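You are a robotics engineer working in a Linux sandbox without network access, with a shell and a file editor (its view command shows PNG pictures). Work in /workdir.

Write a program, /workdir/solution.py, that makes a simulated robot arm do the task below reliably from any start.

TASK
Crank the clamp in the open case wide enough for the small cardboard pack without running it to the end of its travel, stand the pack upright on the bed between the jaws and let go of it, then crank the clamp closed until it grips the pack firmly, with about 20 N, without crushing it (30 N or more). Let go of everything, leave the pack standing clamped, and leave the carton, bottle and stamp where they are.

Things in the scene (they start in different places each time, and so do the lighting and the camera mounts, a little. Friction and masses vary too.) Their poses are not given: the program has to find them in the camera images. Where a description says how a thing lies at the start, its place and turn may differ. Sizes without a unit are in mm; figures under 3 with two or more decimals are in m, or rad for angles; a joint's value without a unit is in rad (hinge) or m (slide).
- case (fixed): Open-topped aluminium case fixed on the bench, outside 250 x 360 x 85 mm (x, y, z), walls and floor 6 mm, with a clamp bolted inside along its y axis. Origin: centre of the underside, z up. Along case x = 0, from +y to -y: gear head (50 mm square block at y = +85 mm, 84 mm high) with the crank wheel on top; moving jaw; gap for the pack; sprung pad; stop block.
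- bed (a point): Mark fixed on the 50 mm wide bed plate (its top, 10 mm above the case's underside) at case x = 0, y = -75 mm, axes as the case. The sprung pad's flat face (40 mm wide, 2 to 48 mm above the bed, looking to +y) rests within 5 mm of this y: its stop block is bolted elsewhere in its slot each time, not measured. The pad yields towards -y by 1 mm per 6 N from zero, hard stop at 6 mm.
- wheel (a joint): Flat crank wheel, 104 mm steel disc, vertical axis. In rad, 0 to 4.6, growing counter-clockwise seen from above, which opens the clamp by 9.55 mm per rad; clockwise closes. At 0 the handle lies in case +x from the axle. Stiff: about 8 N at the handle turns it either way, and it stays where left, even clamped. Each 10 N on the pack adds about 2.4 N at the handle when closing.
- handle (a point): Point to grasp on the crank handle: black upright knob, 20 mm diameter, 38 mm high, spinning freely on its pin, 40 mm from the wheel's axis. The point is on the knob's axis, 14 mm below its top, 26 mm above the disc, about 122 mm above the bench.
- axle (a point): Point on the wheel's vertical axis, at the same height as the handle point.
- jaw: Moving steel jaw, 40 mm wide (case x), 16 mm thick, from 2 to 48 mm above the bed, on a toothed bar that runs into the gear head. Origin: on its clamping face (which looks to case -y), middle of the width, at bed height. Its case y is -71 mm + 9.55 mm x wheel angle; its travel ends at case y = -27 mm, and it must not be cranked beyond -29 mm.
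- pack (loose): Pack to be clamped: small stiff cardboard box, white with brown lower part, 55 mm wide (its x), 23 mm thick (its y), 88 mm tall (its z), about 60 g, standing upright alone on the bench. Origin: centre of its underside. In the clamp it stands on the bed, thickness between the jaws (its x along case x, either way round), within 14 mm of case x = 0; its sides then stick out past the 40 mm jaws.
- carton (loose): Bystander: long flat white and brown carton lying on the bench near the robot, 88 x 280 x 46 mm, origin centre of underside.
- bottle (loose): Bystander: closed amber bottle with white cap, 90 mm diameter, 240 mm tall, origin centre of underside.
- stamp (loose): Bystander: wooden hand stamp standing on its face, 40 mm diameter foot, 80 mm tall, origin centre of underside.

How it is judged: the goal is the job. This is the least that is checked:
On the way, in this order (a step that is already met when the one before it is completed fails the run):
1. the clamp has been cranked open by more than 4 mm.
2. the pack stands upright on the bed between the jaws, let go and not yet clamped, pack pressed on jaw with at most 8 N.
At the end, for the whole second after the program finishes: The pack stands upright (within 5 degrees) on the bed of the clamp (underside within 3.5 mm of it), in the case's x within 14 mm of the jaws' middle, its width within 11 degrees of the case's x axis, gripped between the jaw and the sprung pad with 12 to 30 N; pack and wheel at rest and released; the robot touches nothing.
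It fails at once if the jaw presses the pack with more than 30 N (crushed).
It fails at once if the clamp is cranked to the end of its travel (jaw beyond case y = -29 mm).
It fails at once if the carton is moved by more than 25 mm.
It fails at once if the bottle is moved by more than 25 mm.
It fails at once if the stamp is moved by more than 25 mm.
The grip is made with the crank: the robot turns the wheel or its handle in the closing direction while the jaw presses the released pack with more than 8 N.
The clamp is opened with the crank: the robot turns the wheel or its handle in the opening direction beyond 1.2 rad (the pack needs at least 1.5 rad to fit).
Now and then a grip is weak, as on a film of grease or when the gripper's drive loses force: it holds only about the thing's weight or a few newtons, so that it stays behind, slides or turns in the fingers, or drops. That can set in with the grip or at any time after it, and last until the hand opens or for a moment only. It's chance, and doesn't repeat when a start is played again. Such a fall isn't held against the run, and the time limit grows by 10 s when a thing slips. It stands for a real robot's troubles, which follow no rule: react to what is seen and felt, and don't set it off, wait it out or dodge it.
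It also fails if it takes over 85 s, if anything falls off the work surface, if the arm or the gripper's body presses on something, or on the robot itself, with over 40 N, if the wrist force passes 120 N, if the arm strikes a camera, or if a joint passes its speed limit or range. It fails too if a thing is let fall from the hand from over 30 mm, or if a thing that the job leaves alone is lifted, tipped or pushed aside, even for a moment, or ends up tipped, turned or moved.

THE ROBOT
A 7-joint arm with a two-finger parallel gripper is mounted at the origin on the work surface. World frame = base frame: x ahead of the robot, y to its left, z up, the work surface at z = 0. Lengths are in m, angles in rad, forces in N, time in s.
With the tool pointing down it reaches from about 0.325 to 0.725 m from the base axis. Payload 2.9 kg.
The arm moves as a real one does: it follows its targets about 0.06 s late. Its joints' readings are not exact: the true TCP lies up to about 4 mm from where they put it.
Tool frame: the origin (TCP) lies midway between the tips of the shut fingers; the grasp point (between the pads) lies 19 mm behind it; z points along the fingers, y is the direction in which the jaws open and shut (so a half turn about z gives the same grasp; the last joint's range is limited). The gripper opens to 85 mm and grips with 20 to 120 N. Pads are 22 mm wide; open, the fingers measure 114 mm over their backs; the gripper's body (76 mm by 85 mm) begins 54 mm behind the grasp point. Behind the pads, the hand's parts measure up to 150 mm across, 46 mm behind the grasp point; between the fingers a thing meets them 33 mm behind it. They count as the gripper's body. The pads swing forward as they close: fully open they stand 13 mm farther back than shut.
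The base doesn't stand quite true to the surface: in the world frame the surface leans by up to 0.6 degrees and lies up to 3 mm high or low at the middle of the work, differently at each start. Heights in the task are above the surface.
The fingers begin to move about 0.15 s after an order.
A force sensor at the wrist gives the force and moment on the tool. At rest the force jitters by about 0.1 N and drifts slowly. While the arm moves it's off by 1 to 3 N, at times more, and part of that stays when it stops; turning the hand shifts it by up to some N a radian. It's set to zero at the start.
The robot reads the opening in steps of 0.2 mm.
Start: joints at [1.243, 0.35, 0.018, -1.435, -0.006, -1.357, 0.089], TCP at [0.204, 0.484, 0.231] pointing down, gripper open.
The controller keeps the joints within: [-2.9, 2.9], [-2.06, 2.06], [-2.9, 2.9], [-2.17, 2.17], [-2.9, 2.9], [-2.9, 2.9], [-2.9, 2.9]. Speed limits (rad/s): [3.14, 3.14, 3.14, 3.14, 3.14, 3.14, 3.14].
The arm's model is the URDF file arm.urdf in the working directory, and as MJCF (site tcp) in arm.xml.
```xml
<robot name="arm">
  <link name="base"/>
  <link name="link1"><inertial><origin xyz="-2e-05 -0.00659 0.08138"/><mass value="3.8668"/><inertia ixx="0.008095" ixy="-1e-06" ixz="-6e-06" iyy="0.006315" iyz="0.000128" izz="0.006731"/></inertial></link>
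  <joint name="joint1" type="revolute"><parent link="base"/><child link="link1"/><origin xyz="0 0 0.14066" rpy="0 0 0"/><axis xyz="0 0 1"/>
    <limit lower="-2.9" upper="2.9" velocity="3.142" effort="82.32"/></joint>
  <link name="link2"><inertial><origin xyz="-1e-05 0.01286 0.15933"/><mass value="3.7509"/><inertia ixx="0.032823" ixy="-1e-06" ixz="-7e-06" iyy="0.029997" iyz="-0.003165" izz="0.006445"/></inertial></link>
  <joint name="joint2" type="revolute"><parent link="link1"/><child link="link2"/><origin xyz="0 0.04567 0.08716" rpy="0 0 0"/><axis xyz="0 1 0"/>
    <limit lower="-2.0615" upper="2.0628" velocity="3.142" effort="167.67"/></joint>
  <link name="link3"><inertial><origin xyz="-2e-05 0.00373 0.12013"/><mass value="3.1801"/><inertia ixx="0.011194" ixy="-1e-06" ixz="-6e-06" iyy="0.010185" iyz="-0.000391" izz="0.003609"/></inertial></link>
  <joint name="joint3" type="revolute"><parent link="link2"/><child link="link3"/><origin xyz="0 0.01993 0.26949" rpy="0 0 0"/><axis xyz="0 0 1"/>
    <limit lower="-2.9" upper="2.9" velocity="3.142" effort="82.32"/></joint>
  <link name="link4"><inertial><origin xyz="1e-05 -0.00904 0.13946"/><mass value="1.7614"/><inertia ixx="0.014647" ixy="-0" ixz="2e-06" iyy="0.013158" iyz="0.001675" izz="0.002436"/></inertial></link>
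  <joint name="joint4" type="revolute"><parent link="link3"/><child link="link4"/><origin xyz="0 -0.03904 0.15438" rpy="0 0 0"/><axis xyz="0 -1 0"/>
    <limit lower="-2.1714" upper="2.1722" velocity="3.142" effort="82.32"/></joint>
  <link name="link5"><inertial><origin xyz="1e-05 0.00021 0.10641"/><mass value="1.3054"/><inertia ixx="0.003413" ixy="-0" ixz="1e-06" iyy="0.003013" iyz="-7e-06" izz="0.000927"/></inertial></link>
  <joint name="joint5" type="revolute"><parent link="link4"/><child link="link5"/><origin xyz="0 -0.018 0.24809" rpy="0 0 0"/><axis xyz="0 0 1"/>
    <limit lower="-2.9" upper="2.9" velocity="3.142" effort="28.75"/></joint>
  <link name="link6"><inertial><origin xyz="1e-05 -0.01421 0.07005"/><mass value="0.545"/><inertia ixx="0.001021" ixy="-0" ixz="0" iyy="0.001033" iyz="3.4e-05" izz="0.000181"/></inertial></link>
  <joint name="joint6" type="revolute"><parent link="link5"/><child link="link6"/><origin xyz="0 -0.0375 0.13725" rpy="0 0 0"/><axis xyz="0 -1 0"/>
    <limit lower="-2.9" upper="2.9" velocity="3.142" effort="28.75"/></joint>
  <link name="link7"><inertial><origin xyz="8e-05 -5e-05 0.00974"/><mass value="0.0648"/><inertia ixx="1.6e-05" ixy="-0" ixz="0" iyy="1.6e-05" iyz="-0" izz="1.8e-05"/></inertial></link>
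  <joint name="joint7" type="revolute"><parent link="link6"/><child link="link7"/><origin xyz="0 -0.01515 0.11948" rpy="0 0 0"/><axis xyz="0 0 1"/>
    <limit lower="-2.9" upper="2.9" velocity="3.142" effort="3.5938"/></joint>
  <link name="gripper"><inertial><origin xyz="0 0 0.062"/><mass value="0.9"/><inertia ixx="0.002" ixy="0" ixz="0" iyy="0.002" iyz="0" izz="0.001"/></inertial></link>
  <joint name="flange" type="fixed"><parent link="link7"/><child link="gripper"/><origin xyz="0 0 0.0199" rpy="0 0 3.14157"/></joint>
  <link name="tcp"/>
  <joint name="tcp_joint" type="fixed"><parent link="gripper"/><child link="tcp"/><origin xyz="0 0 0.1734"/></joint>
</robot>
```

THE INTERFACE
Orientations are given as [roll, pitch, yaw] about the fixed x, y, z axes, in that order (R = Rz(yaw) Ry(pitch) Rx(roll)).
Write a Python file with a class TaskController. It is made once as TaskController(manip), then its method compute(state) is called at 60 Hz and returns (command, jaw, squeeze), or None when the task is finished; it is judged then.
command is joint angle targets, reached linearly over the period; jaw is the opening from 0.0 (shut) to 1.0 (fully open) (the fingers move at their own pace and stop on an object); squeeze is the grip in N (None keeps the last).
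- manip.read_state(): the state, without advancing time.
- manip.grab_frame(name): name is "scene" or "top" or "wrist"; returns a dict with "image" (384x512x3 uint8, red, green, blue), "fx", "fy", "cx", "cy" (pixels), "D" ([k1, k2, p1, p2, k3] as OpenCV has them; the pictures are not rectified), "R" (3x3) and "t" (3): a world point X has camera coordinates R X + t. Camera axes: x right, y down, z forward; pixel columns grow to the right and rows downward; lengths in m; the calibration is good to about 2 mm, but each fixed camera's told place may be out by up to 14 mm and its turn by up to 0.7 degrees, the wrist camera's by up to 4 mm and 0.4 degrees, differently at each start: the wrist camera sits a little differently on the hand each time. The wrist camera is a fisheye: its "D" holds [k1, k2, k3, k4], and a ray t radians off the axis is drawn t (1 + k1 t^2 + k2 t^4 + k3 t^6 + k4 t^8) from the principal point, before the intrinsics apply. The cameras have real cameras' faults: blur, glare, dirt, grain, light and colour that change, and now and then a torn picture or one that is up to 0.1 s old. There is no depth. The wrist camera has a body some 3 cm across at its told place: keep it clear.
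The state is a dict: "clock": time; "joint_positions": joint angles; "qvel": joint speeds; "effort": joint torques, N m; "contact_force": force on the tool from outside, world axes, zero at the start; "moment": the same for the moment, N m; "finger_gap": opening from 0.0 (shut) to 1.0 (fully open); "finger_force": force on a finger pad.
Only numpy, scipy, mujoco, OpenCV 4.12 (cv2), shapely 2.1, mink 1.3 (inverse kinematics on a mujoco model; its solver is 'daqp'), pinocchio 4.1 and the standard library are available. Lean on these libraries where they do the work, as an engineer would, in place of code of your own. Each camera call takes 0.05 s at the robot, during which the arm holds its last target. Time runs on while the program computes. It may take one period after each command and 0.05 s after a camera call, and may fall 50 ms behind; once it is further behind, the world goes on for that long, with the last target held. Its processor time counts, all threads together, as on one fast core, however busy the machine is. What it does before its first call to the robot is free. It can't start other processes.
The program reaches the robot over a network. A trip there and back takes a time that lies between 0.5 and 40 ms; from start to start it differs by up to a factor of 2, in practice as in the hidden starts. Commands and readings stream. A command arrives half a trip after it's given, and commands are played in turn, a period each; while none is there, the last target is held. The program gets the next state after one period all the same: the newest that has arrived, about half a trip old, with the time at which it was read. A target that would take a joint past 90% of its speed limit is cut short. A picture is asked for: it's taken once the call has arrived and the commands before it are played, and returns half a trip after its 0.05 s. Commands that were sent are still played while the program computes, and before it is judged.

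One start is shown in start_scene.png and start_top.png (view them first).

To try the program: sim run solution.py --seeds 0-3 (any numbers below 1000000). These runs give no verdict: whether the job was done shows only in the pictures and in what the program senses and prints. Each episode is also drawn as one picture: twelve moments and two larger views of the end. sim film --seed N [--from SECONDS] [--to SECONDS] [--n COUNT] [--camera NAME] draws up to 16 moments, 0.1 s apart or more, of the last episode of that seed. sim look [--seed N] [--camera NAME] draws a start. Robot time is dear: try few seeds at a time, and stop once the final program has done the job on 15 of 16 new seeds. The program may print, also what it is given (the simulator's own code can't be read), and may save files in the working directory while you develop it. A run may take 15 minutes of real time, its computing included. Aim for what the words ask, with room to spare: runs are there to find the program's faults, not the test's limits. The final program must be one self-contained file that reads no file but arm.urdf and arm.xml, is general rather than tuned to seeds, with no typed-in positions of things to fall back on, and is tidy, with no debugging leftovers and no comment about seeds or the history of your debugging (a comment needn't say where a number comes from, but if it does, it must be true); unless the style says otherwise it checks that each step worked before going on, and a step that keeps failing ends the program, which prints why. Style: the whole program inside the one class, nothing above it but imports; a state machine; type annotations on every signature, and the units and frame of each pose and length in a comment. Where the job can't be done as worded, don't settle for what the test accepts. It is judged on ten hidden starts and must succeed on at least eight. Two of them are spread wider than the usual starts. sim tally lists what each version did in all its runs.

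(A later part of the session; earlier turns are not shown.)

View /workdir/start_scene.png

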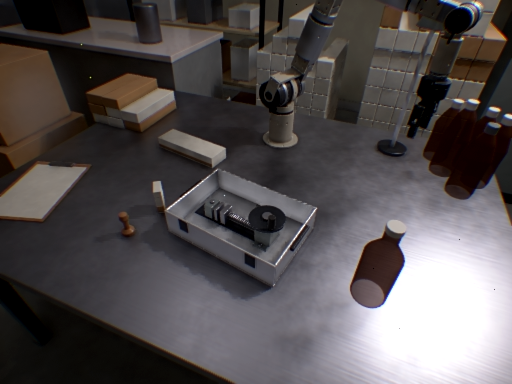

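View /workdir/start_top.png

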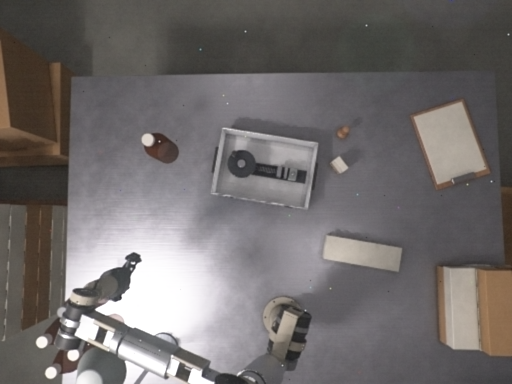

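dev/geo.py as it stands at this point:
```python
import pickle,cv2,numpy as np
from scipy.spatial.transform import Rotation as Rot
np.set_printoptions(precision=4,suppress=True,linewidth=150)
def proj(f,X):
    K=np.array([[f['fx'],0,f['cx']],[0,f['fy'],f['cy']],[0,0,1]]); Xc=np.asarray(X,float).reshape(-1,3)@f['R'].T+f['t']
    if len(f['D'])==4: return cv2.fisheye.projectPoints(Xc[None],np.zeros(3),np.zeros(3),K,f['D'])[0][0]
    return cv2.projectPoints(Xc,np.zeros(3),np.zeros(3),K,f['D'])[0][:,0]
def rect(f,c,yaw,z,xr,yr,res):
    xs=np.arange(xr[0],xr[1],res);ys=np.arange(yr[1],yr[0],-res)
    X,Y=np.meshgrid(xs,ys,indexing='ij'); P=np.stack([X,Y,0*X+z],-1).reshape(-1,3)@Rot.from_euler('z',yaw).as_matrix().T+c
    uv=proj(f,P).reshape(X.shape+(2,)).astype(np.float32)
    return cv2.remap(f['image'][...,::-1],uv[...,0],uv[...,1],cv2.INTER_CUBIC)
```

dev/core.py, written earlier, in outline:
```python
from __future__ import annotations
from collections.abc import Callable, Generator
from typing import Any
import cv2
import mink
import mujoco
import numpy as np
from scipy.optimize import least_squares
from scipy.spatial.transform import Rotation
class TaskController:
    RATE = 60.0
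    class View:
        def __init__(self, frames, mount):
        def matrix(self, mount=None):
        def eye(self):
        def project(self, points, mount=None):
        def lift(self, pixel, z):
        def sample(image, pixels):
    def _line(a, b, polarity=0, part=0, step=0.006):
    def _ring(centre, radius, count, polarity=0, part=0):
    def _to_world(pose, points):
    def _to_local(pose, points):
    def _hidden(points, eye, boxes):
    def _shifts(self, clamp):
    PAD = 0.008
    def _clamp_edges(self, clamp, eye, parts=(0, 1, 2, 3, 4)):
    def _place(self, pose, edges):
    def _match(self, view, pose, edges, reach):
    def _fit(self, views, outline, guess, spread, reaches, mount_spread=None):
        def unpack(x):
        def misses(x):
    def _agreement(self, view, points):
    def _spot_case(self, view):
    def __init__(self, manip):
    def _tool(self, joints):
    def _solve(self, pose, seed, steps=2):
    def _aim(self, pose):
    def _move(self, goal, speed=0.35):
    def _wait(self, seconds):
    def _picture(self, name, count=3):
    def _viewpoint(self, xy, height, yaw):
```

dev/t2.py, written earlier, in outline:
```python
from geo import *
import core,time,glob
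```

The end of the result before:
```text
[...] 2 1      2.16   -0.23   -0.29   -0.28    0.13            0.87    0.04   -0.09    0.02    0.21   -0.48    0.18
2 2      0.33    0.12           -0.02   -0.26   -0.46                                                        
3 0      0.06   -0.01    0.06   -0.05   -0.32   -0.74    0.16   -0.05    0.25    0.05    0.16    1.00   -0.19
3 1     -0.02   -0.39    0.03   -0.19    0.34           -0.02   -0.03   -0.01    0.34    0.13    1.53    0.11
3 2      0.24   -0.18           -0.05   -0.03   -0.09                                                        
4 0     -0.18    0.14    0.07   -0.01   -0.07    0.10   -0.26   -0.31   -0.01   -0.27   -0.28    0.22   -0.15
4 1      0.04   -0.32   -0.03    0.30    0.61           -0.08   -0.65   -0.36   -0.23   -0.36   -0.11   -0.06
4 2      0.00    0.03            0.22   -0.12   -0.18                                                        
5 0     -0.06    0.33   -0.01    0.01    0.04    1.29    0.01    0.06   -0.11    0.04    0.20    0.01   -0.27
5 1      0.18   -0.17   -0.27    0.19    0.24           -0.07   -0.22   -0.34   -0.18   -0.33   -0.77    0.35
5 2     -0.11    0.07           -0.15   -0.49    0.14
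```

```bash
cd /workdir; cat > dev/t6.py <<'EOF'
from geo import *
import core,time,glob,itertools
from t2 import draw
class C(core.TaskController):
    PACK=np.array([.055,.023,.088]);BAND=0.022
    def _align(s,view,clamp):
        edges=s._clamp_edges(clamp,view.eye(),(0,));pts=s._place(clamp,edges)
        g=np.arange(-.036,.0361,.003);sh=np.array([(a,b,0) for a in g for b in g])
        sc=s._agreement(view,pts[:,None]-(sh@view.R)[None,:,None]).mean(1)
        view.mount[:3]=sh[sc.argmax()]
        return s._fit([view],lambda p,e:edges,clamp,np.zeros(10),[3,2,2],[.008]*3+[.007]*3)
    def _pack_model(s,step):
        w,t,h=s.PACK*[.5,.5,1];co=np.array([[w,-t],[w,t],[-w,t],[-w,-t],[w,-t]]);rows=[];faces=[]
        for i in range(4):
            a,b=co[i],co[i+1]
            for e,f in((s._line([*a,h],[*b,h],step=step),(i,4)),(s._line([*a,0],[*b,0],step=step),(i,5)),(s._line([*a,s.BAND],[*b,s.BAND],step=step),(i,i)),(s._line([*b,0],[*b,h],step=step),(i,(i+1)%4))):
                rows.append(e);faces+=[f]*len(e)
        return np.vstack(rows),np.array(faces)
    def _facing(s,eye):
        w,t,h=s.PACK*[.5,.5,1];x,y,z=np.moveaxis(eye,-1,0)
        return np.stack([x-w,y-t,-x-w,-y-t,z-h,-z],-1)/np.linalg.norm(eye,axis=-1,keepdims=True)
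    def _pack_edges(s,pose,eye):
        E,f=s._pack_model(.004);v=s._facing(s._to_local(pose,eye))[f]
        return E[(v.max(1)>.08)]
    def brown(s,v):
        if not hasattr(v,'brown'):
            r,g,b=np.moveaxis(cv2.GaussianBlur(v.rgb,(0,0),.8),-1,0);w=(r-b)/(r+b+20)
            v.brown=np.clip((w-np.median(w[v.valid>0])-.03)/.15,0,1)*v.valid
        return v.brown
    def _pack_scores(s,views,places,turn):
        E,f=s._pack_model(.014);R=Rot.from_euler('xyz',turn).as_matrix()
        L=(np.stack([E[:,:3],E[:,:3]+1e-3*E[:,3:6]])@R.T).astype('f4');band=f[:,0]==f[:,1]
        B=((E[band,:3]+np.array([-.5*s.BAND,.02,.05])[:,None,None]*[0,0,1])@R.T).astype('f4')
        tot=0;places=places.astype('f4')
        for v in views:
            face=np.clip(s._facing((v.eye()-places)@R)*5,0,1);w=face[:,f].max(2)
            e=(s._agreement(v,L[:,None]+places[None,:,None])*w).sum(1)/w.sum(1)
            b=v.sample(s.brown(v),v.project(B[:,None]+places[None,:,None]).reshape(-1,B.shape[1],2)).reshape(3,len(places),-1);wb=w[:,band]
            tot=tot+e+.4*((b[0]-b[1]-b[2])*wb).sum(1)/(wb.sum(1)+1)
        return tot/len(views)
if __name__=='__main__':
  fit=pickle.load(open('dev/data/fit.pkl','rb'));rows=[]
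  for p in sorted(glob.glob('dev/data/p2_*')):
    c=C(None);F=pickle.load(open(p,'rb'));V=[c.View(fr,c.mounts[n]) for n,fr,_ in F];cl,c.mounts['wrist'][:]=fit[p]
    t=time.time()
    for v in V[:2]: print('  align',round(c._align(v,cl)[1],2),v.mount,round(time.time()-t,2))
    X,Y=np.meshgrid(np.arange(.1,.78,.005),np.arange(-.7,.7,.005));P=np.c_[X.ravel(),Y.ravel(),0*X.ravel()+cl[2]];r=np.hypot(P[:,0],P[:,1])
    P=P[(r>.28)&(r<.78)&(np.abs(c._to_local(cl,P)[:,:2])>[.135,.19]).any(1)];n0=len(P)
    near=0
    for v in V[:2]:
        near=near+v.sample(cv2.blur(np.linalg.norm(v.grain,axis=2),(15,15)),v.project(P[:,None]+[0,0,.05]))[:,0]**.5
    near0=near
    P0=P;P=P[near>np.quantile(near,.7)]
    yaws=np.radians(np.arange(0,180,15));S=np.array([c._pack_scores(V[:2],P,[0,0,y]) for y in yaws]);best=S.max(0);cand=[]
    for k in range(4):
        i=best.argmax();cand.append(np.r_[P[i],yaws[S[:,i].argmax()],best[i]]);best=np.where(np.linalg.norm(P-P[i],axis=1)<.04,-9,best)
    print(p,n0,round(time.time()-t,2),'rank',(near0<near0[np.linalg.norm(P0-cand[0][:3],axis=1).argmin()]).mean());print(np.array(cand))
    b=cand[0];pose=np.r_[b[:3],0,0,b[3]]
    pose,q=c._fit(V[5:7]+V[2:3],c._pack_edges,pose,[.005,.005,.003,0,0,.2],[6,4,2.5,2]);print('  fit',pose,q)
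    ims=draw(c,4);r=[]
    for v,im in zip(c.dbg[0],ims):
        u=v.project(pose[:3]+[0,0,.044])*4;r.append(cv2.getRectSubPix(im,(330,330),tuple(map(float,u))))
    for v in V[:2]:
        im=cv2.resize(np.clip(v.rgb[...,::-1]*250/np.percentile(v.rgb,99),0,255).astype('u1'),None,fx=7,fy=7,interpolation=cv2.INTER_CUBIC)
        for u in v.project(c._place(pose,c._pack_edges(pose,v.eye()))[0]): cv2.circle(im,tuple(((u+.5)*7).astype(int).tolist()),1,(0,255,0))
        r.append(cv2.getRectSubPix(im,(330,330),tuple(map(float,v.project(pose[:3]+[0,0,.044])*7))))
    rows.append(np.hstack(r))
  cv2.imwrite('/tmp/w.png',np.vstack(rows))
EOF
export OMP_NUM_THREADS=1; python dev/t2.py >/dev/null; python dev/t6.py
```

View /tmp/w.png

```text
  align 0.83 [-0.0006 -0.0072  0.0034 -0.0008  0.0002  0.0024] 0.05
  align 0.89 [ 0.0077  0.0031 -0.0159 -0.0021 -0.0009 -0.0048] 0.08
/workdir/dev/t6.py:51: RuntimeWarning: invalid value encountered in sqrt
  near=near+v.sample(cv2.blur(np.linalg.norm(v.grain,axis=2),(15,15)),v.project(P[:,None]+[0,0,.05]))[:,0]**.5
Traceback (most recent call last):
  File "/workdir/dev/t6.py", line 54, in <module>
    yaws=np.radians(np.arange(0,180,15));S=np.array([c._pack_scores(V[:2],P,[0,0,y]) for y in yaws]);best=S.max(0);cand=[]
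                                                     ~~~~~~~~~~~~~~^^^^^^^^^^^^^^^^^
  File "/workdir/dev/t6.py", line 37, in _pack_scores
    e=(s._agreement(v,L[:,None]+places[None,:,None])*w).sum(1)/w.sum(1)
       ~~~~~~~~~~~~^^^^^^^^^^^^^^^^^^^^^^^^^^^^^^^^^
  File "/workdir/dev/core.py", line 173, in _agreement
    grain = view.sample(view.grain, here)
  File "/workdir/dev/core.py", line 58, in sample
    flat = pixels.reshape(len(pixels), -1, 2).astype(np.float32)
           ~~~~~~~~~~~~~~^^^^^^^^^^^^^^^^^^^^
ValueError: cannot reshape array of size 0 into shape (0,newaxis,2)
```

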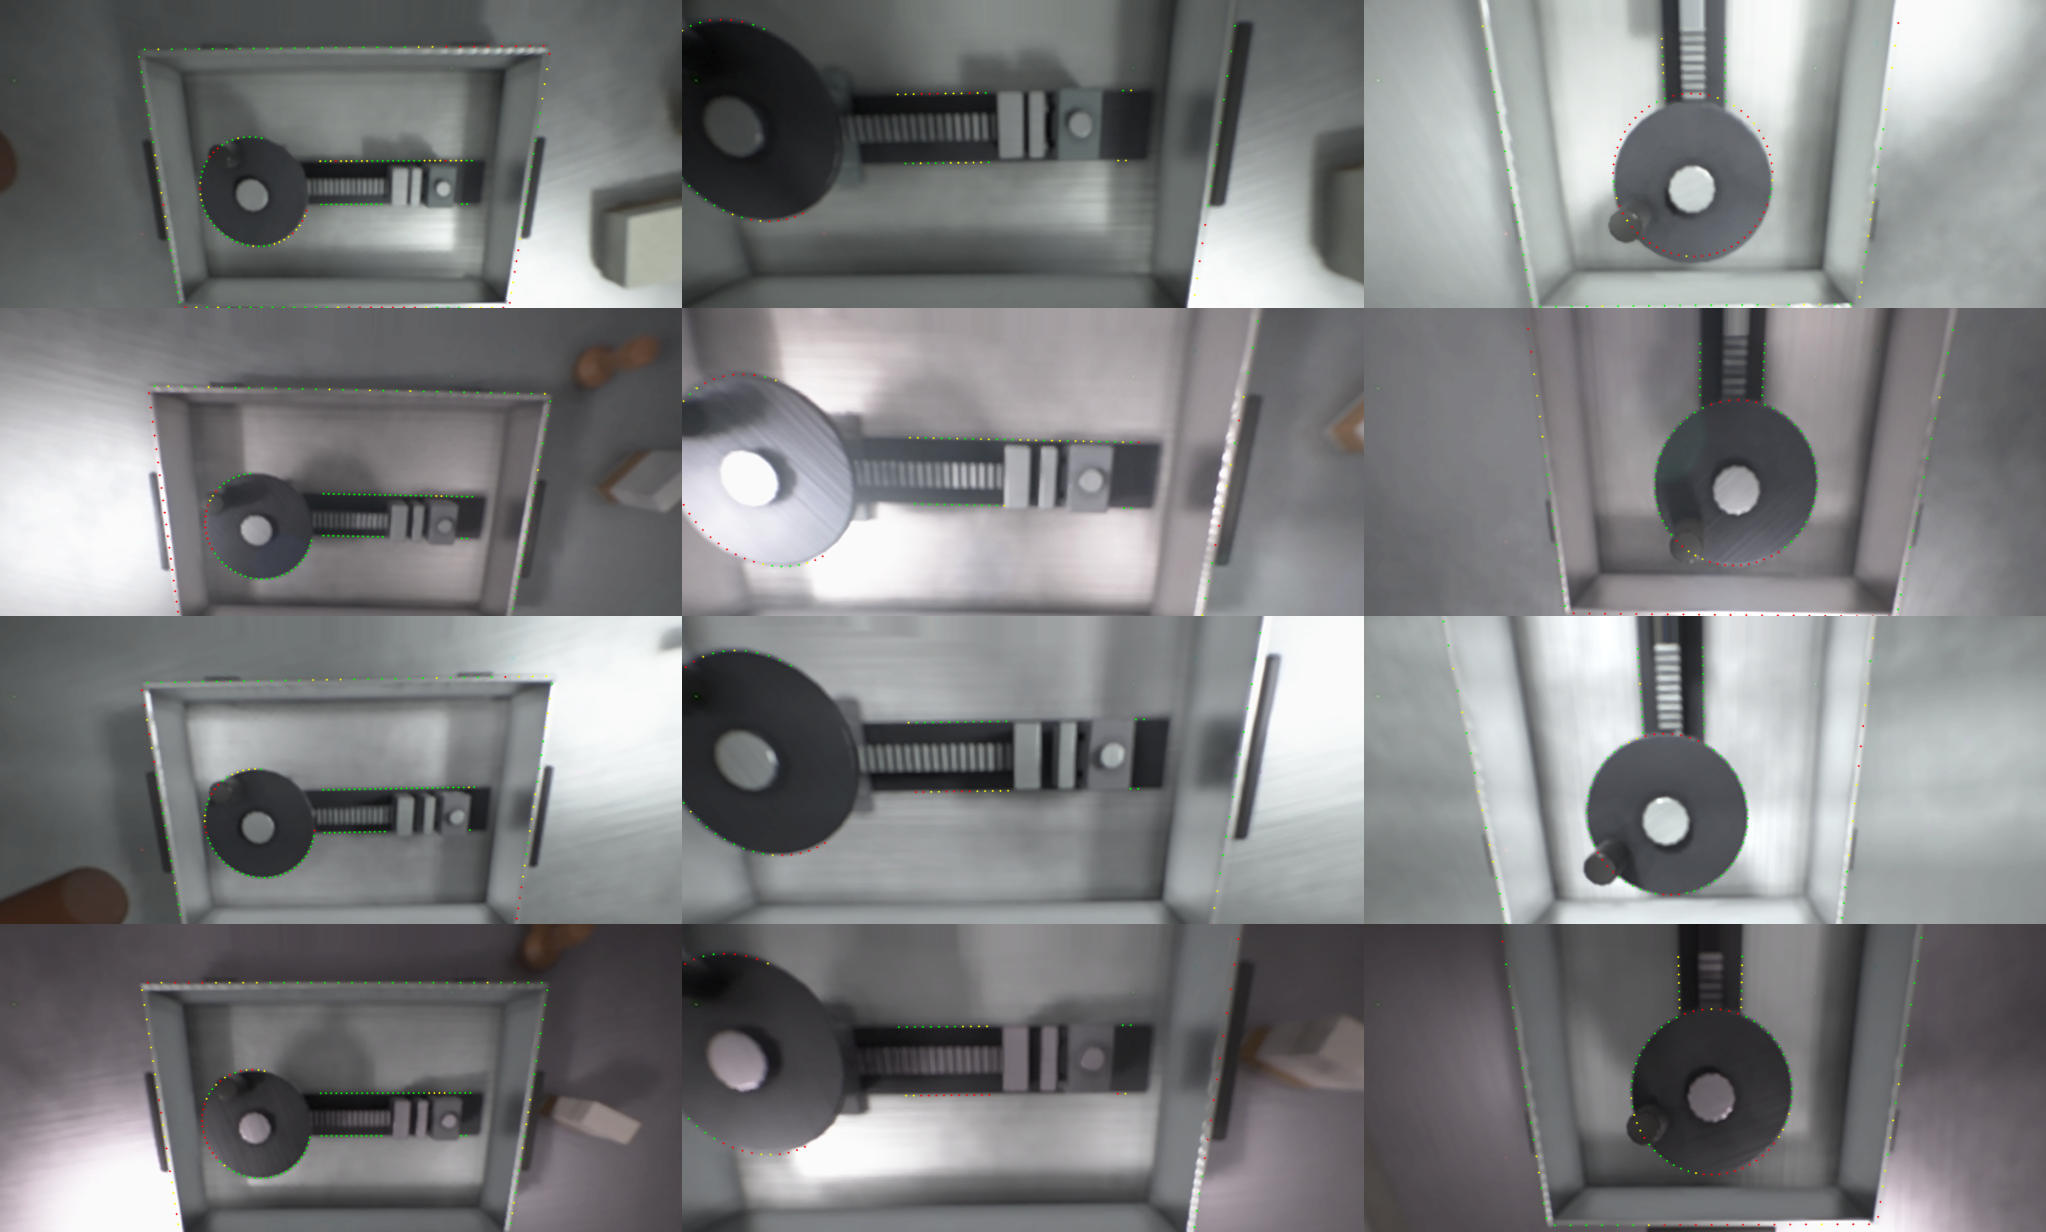

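```bash
cd /workdir; export OMP_NUM_THREADS=1; cat >> dev/t5.py <<'EOF'
pickle.dump({p:(s[2],s[0].mounts['wrist']) for p,s in zip(sorted(glob.glob('dev/data/p2_*')),S)},open('dev/data/fit.pkl','wb'))
EOF
python dev/t5.py >/dev/null; sed -i 's/\[:,0\]\*\*.5/[:,0].clip(0)**.5/' dev/t6.py; python dev/t6.py
```

View /tmp/w.png

```text
  align 0.83 [-0.0003 -0.0117  0.0034  0.0002  0.0015  0.001 ] 0.05
  align 0.9 [ 0.004   0.0052 -0.0179 -0.0017 -0.0045  0.001 ] 0.09
dev/data/p2_0.428_0.122.pkl 24429 3.5 rank 0.8325760366777191
[[ 0.375  -0.29   -0.0069  2.618   0.539 ]
 [ 0.175  -0.655  -0.0069  1.5708  0.386 ]
 [ 0.275  -0.29   -0.0069  1.5708  0.3106]
 [ 0.29   -0.205  -0.0069  1.5708  0.3019]]
  fit [ 0.3711 -0.291  -0.007   0.      0.      2.6081] 0.25226223002462617
  align 0.87 [0.0062 0.017  0.0003 0.0011 0.0018 0.0063] 0.05
  align 0.96 [-0.0023 -0.0025 -0.0008  0.0005  0.0012 -0.0015] 0.1
dev/data/p2_0.489_0.032.pkl 24387 2.99 rank 0.9247549924139911
[[ 0.58   -0.27   -0.0032  2.618   0.6947]
 [ 0.16   -0.61   -0.0032  0.      0.4438]
 [ 0.17   -0.655  -0.0032  1.5708  0.4014]
 [ 0.265  -0.405  -0.0032  1.5708  0.3627]]
  fit [ 0.5822 -0.269   0.0009  0.      0.      2.6266] 0.45014464640995305
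  align 0.96 [ 0.0054 -0.0043  0.0011  0.0056 -0.0016  0.0115] 0.05
  align 0.91 [-0.0012 -0.0024 -0.0018 -0.0083 -0.0037  0.01  ] 0.1
dev/data/p2_0.607_0.173.pkl 24534 3.11 rank 0.9182766772642048
[[ 0.6    -0.37   -0.001   1.8326  0.5299]
 [ 0.165  -0.61   -0.001   0.2618  0.3886]
 [ 0.12   -0.61   -0.001   0.      0.3514]
 [ 0.5     0.335  -0.001   1.309   0.3282]]
  fit [ 0.6021 -0.3679  0.0073  0.      0.      1.9331] 0.6513244944602627
  align 0.92 [-0.0019 -0.0089 -0.0026  0.0086 -0.0012  0.0154] 0.04
  align 0.87 [ 0.0181  0.0075  0.0033 -0.0047  0.0047  0.0016] 0.09
dev/data/p2_0.617_-0.008.pkl 24389 2.89 rank 0.9994259707245069
[[ 0.58   -0.265  -0.0062  1.0472  0.4432]
 [ 0.18   -0.655  -0.0062  1.5708  0.3782]
 [ 0.16   -0.615  -0.0062  0.      0.3559]
 [ 0.345  -0.22   -0.0062  1.5708  0.3518]]
  fit [ 0.5801 -0.2632 -0.0035  0.      0.      1.0324] 0.4978449629010697
  align 0.94 [-0.0014 -0.0059  0.0016  0.0061 -0.0019  0.0098] 0.04
  align 0.92 [-0.0073  0.0052  0.0086 -0.0106  0.      0.0101] 0.08
dev/data/p2_0.617_-0.033.pkl 24408 2.31 rank 0.9509587020648967
[[ 0.46   -0.27   -0.0053  2.8798  0.4607]
 [ 0.18   -0.645  -0.0053  1.5708  0.3413]
 [ 0.16   -0.61   -0.0053  0.      0.334 ]
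 [ 0.345  -0.185  -0.0053  1.5708  0.3022]]
  fit [ 0.4635 -0.2649 -0.0011  0.      0.      2.7389] 0.5368235814723855
  align 0.94 [ 0.012  -0.0028 -0.0151  0.0043 -0.002  -0.0041] 0.03
  align 0.88 [-0.0046 -0.0016 -0.0001 -0.0036 -0.0017 -0.0101] 0.06
dev/data/p2_0.628_0.180.pkl 24582 2.23 rank 0.9377593360995851
[[ 0.615  -0.245  -0.0029  0.2618  0.5307]
 [ 0.17   -0.645  -0.0029  1.5708  0.3898]
 [ 0.355  -0.44   -0.0029  1.8326  0.3841]
 [ 0.525   0.005  -0.0029  1.8326  0.3113]]
  fit [ 0.6149 -0.2432  0.0008  0.      0.      0.3174] 0.19850668483225561
```

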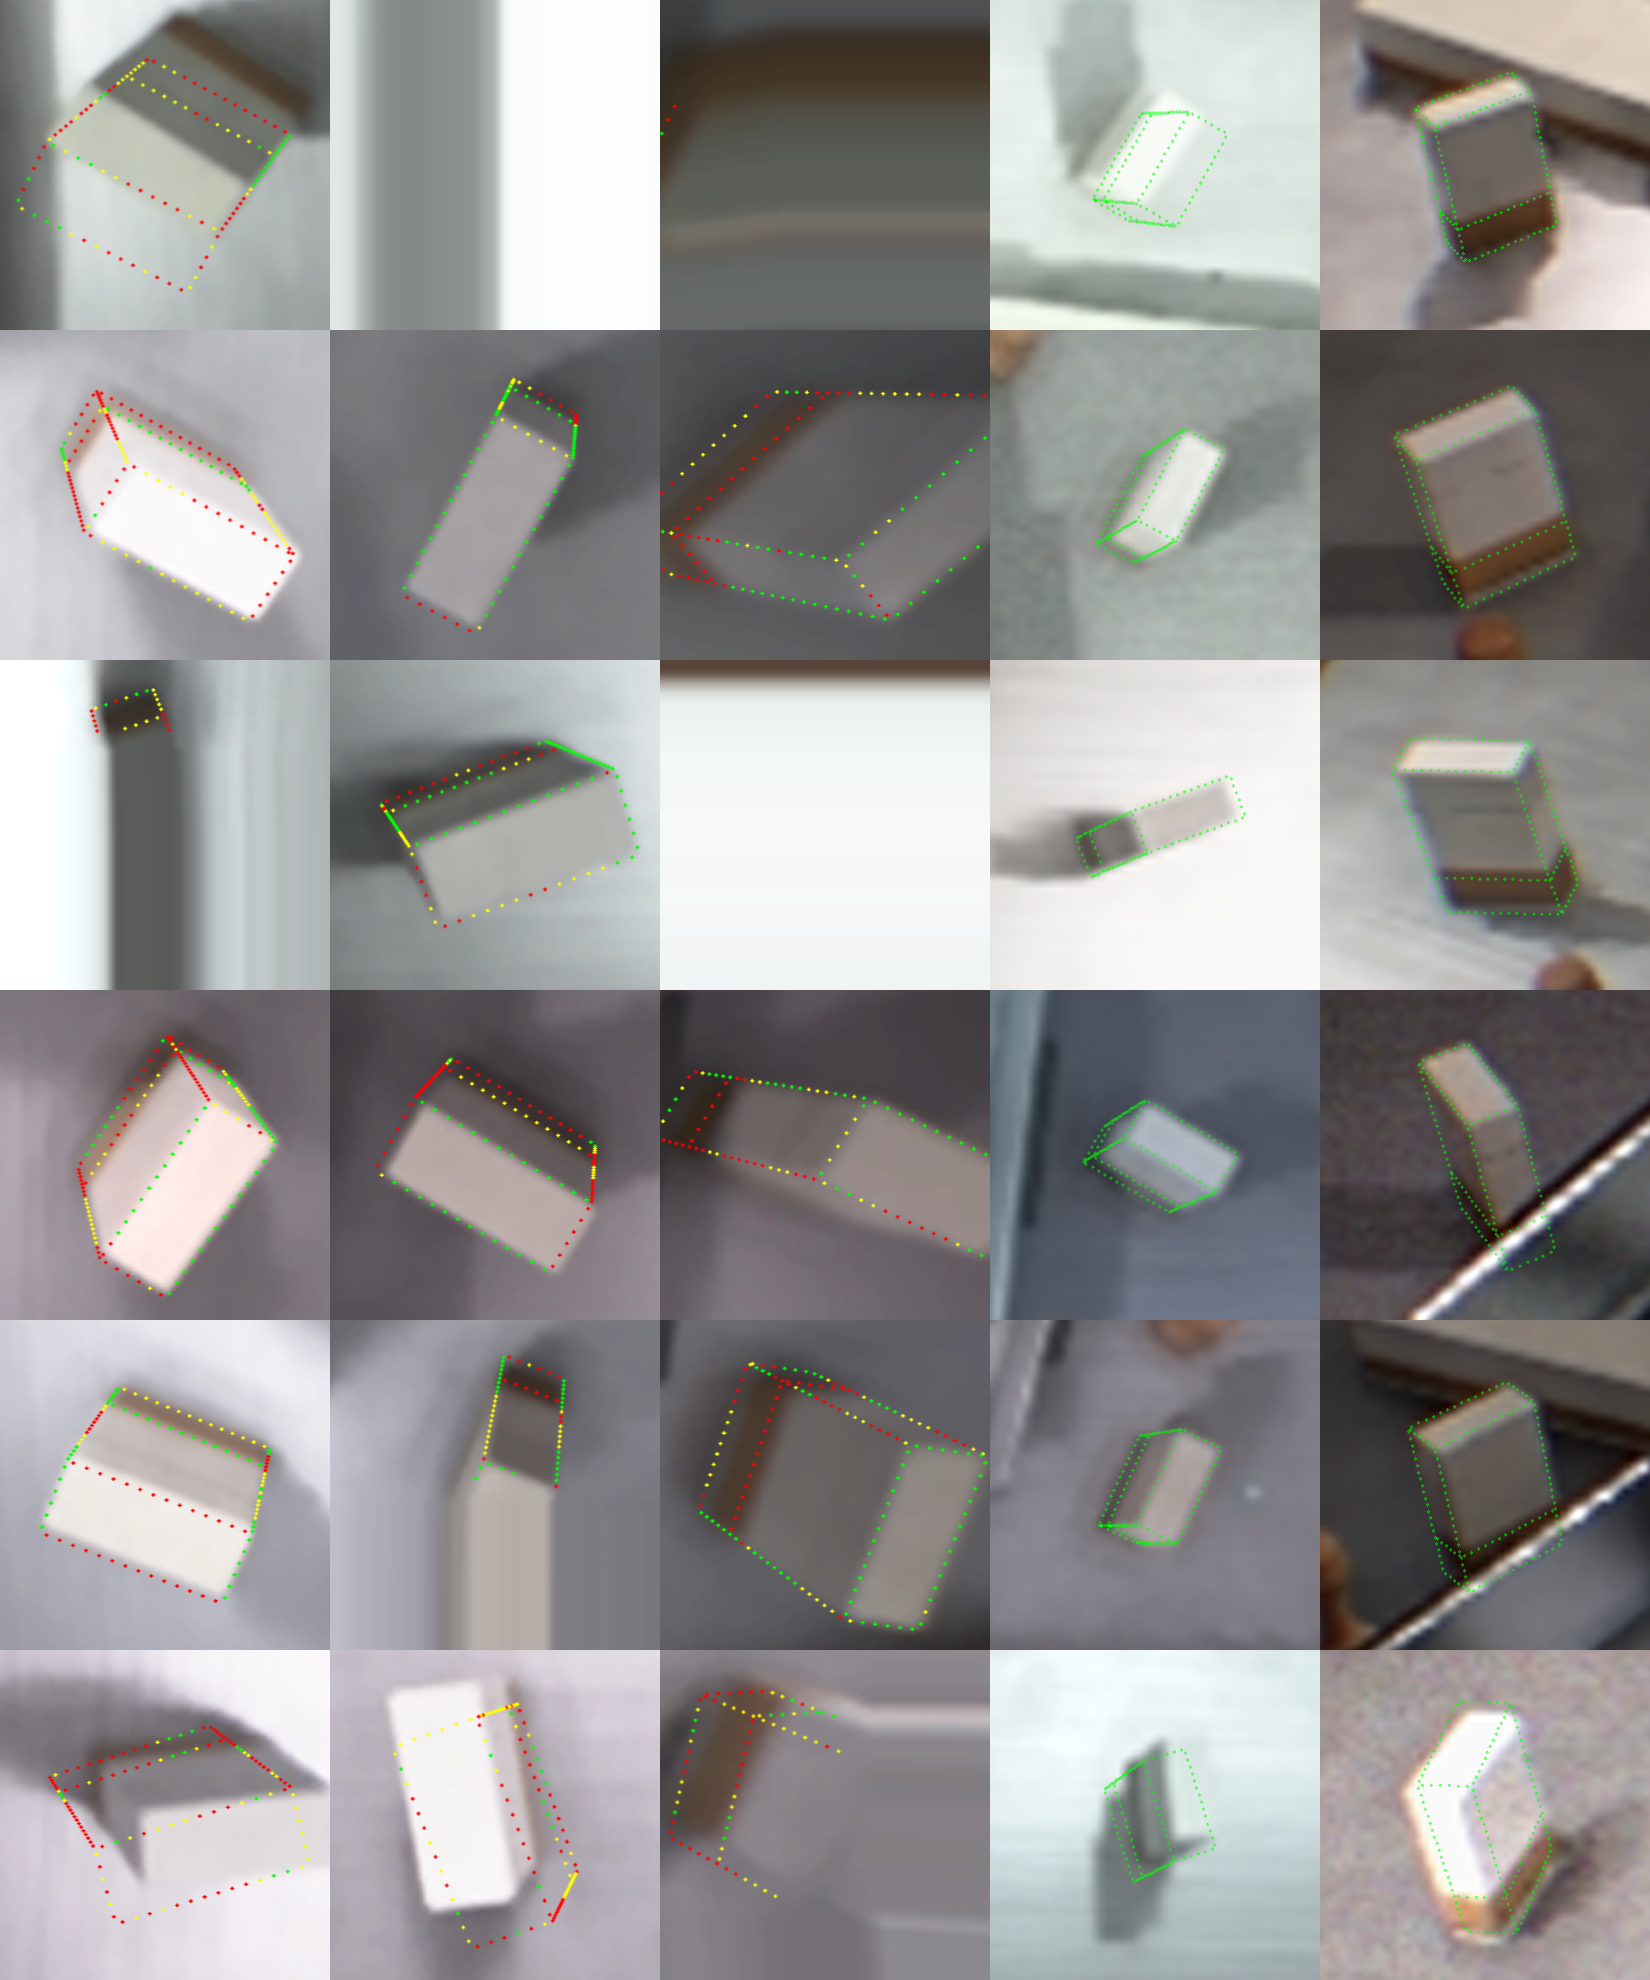

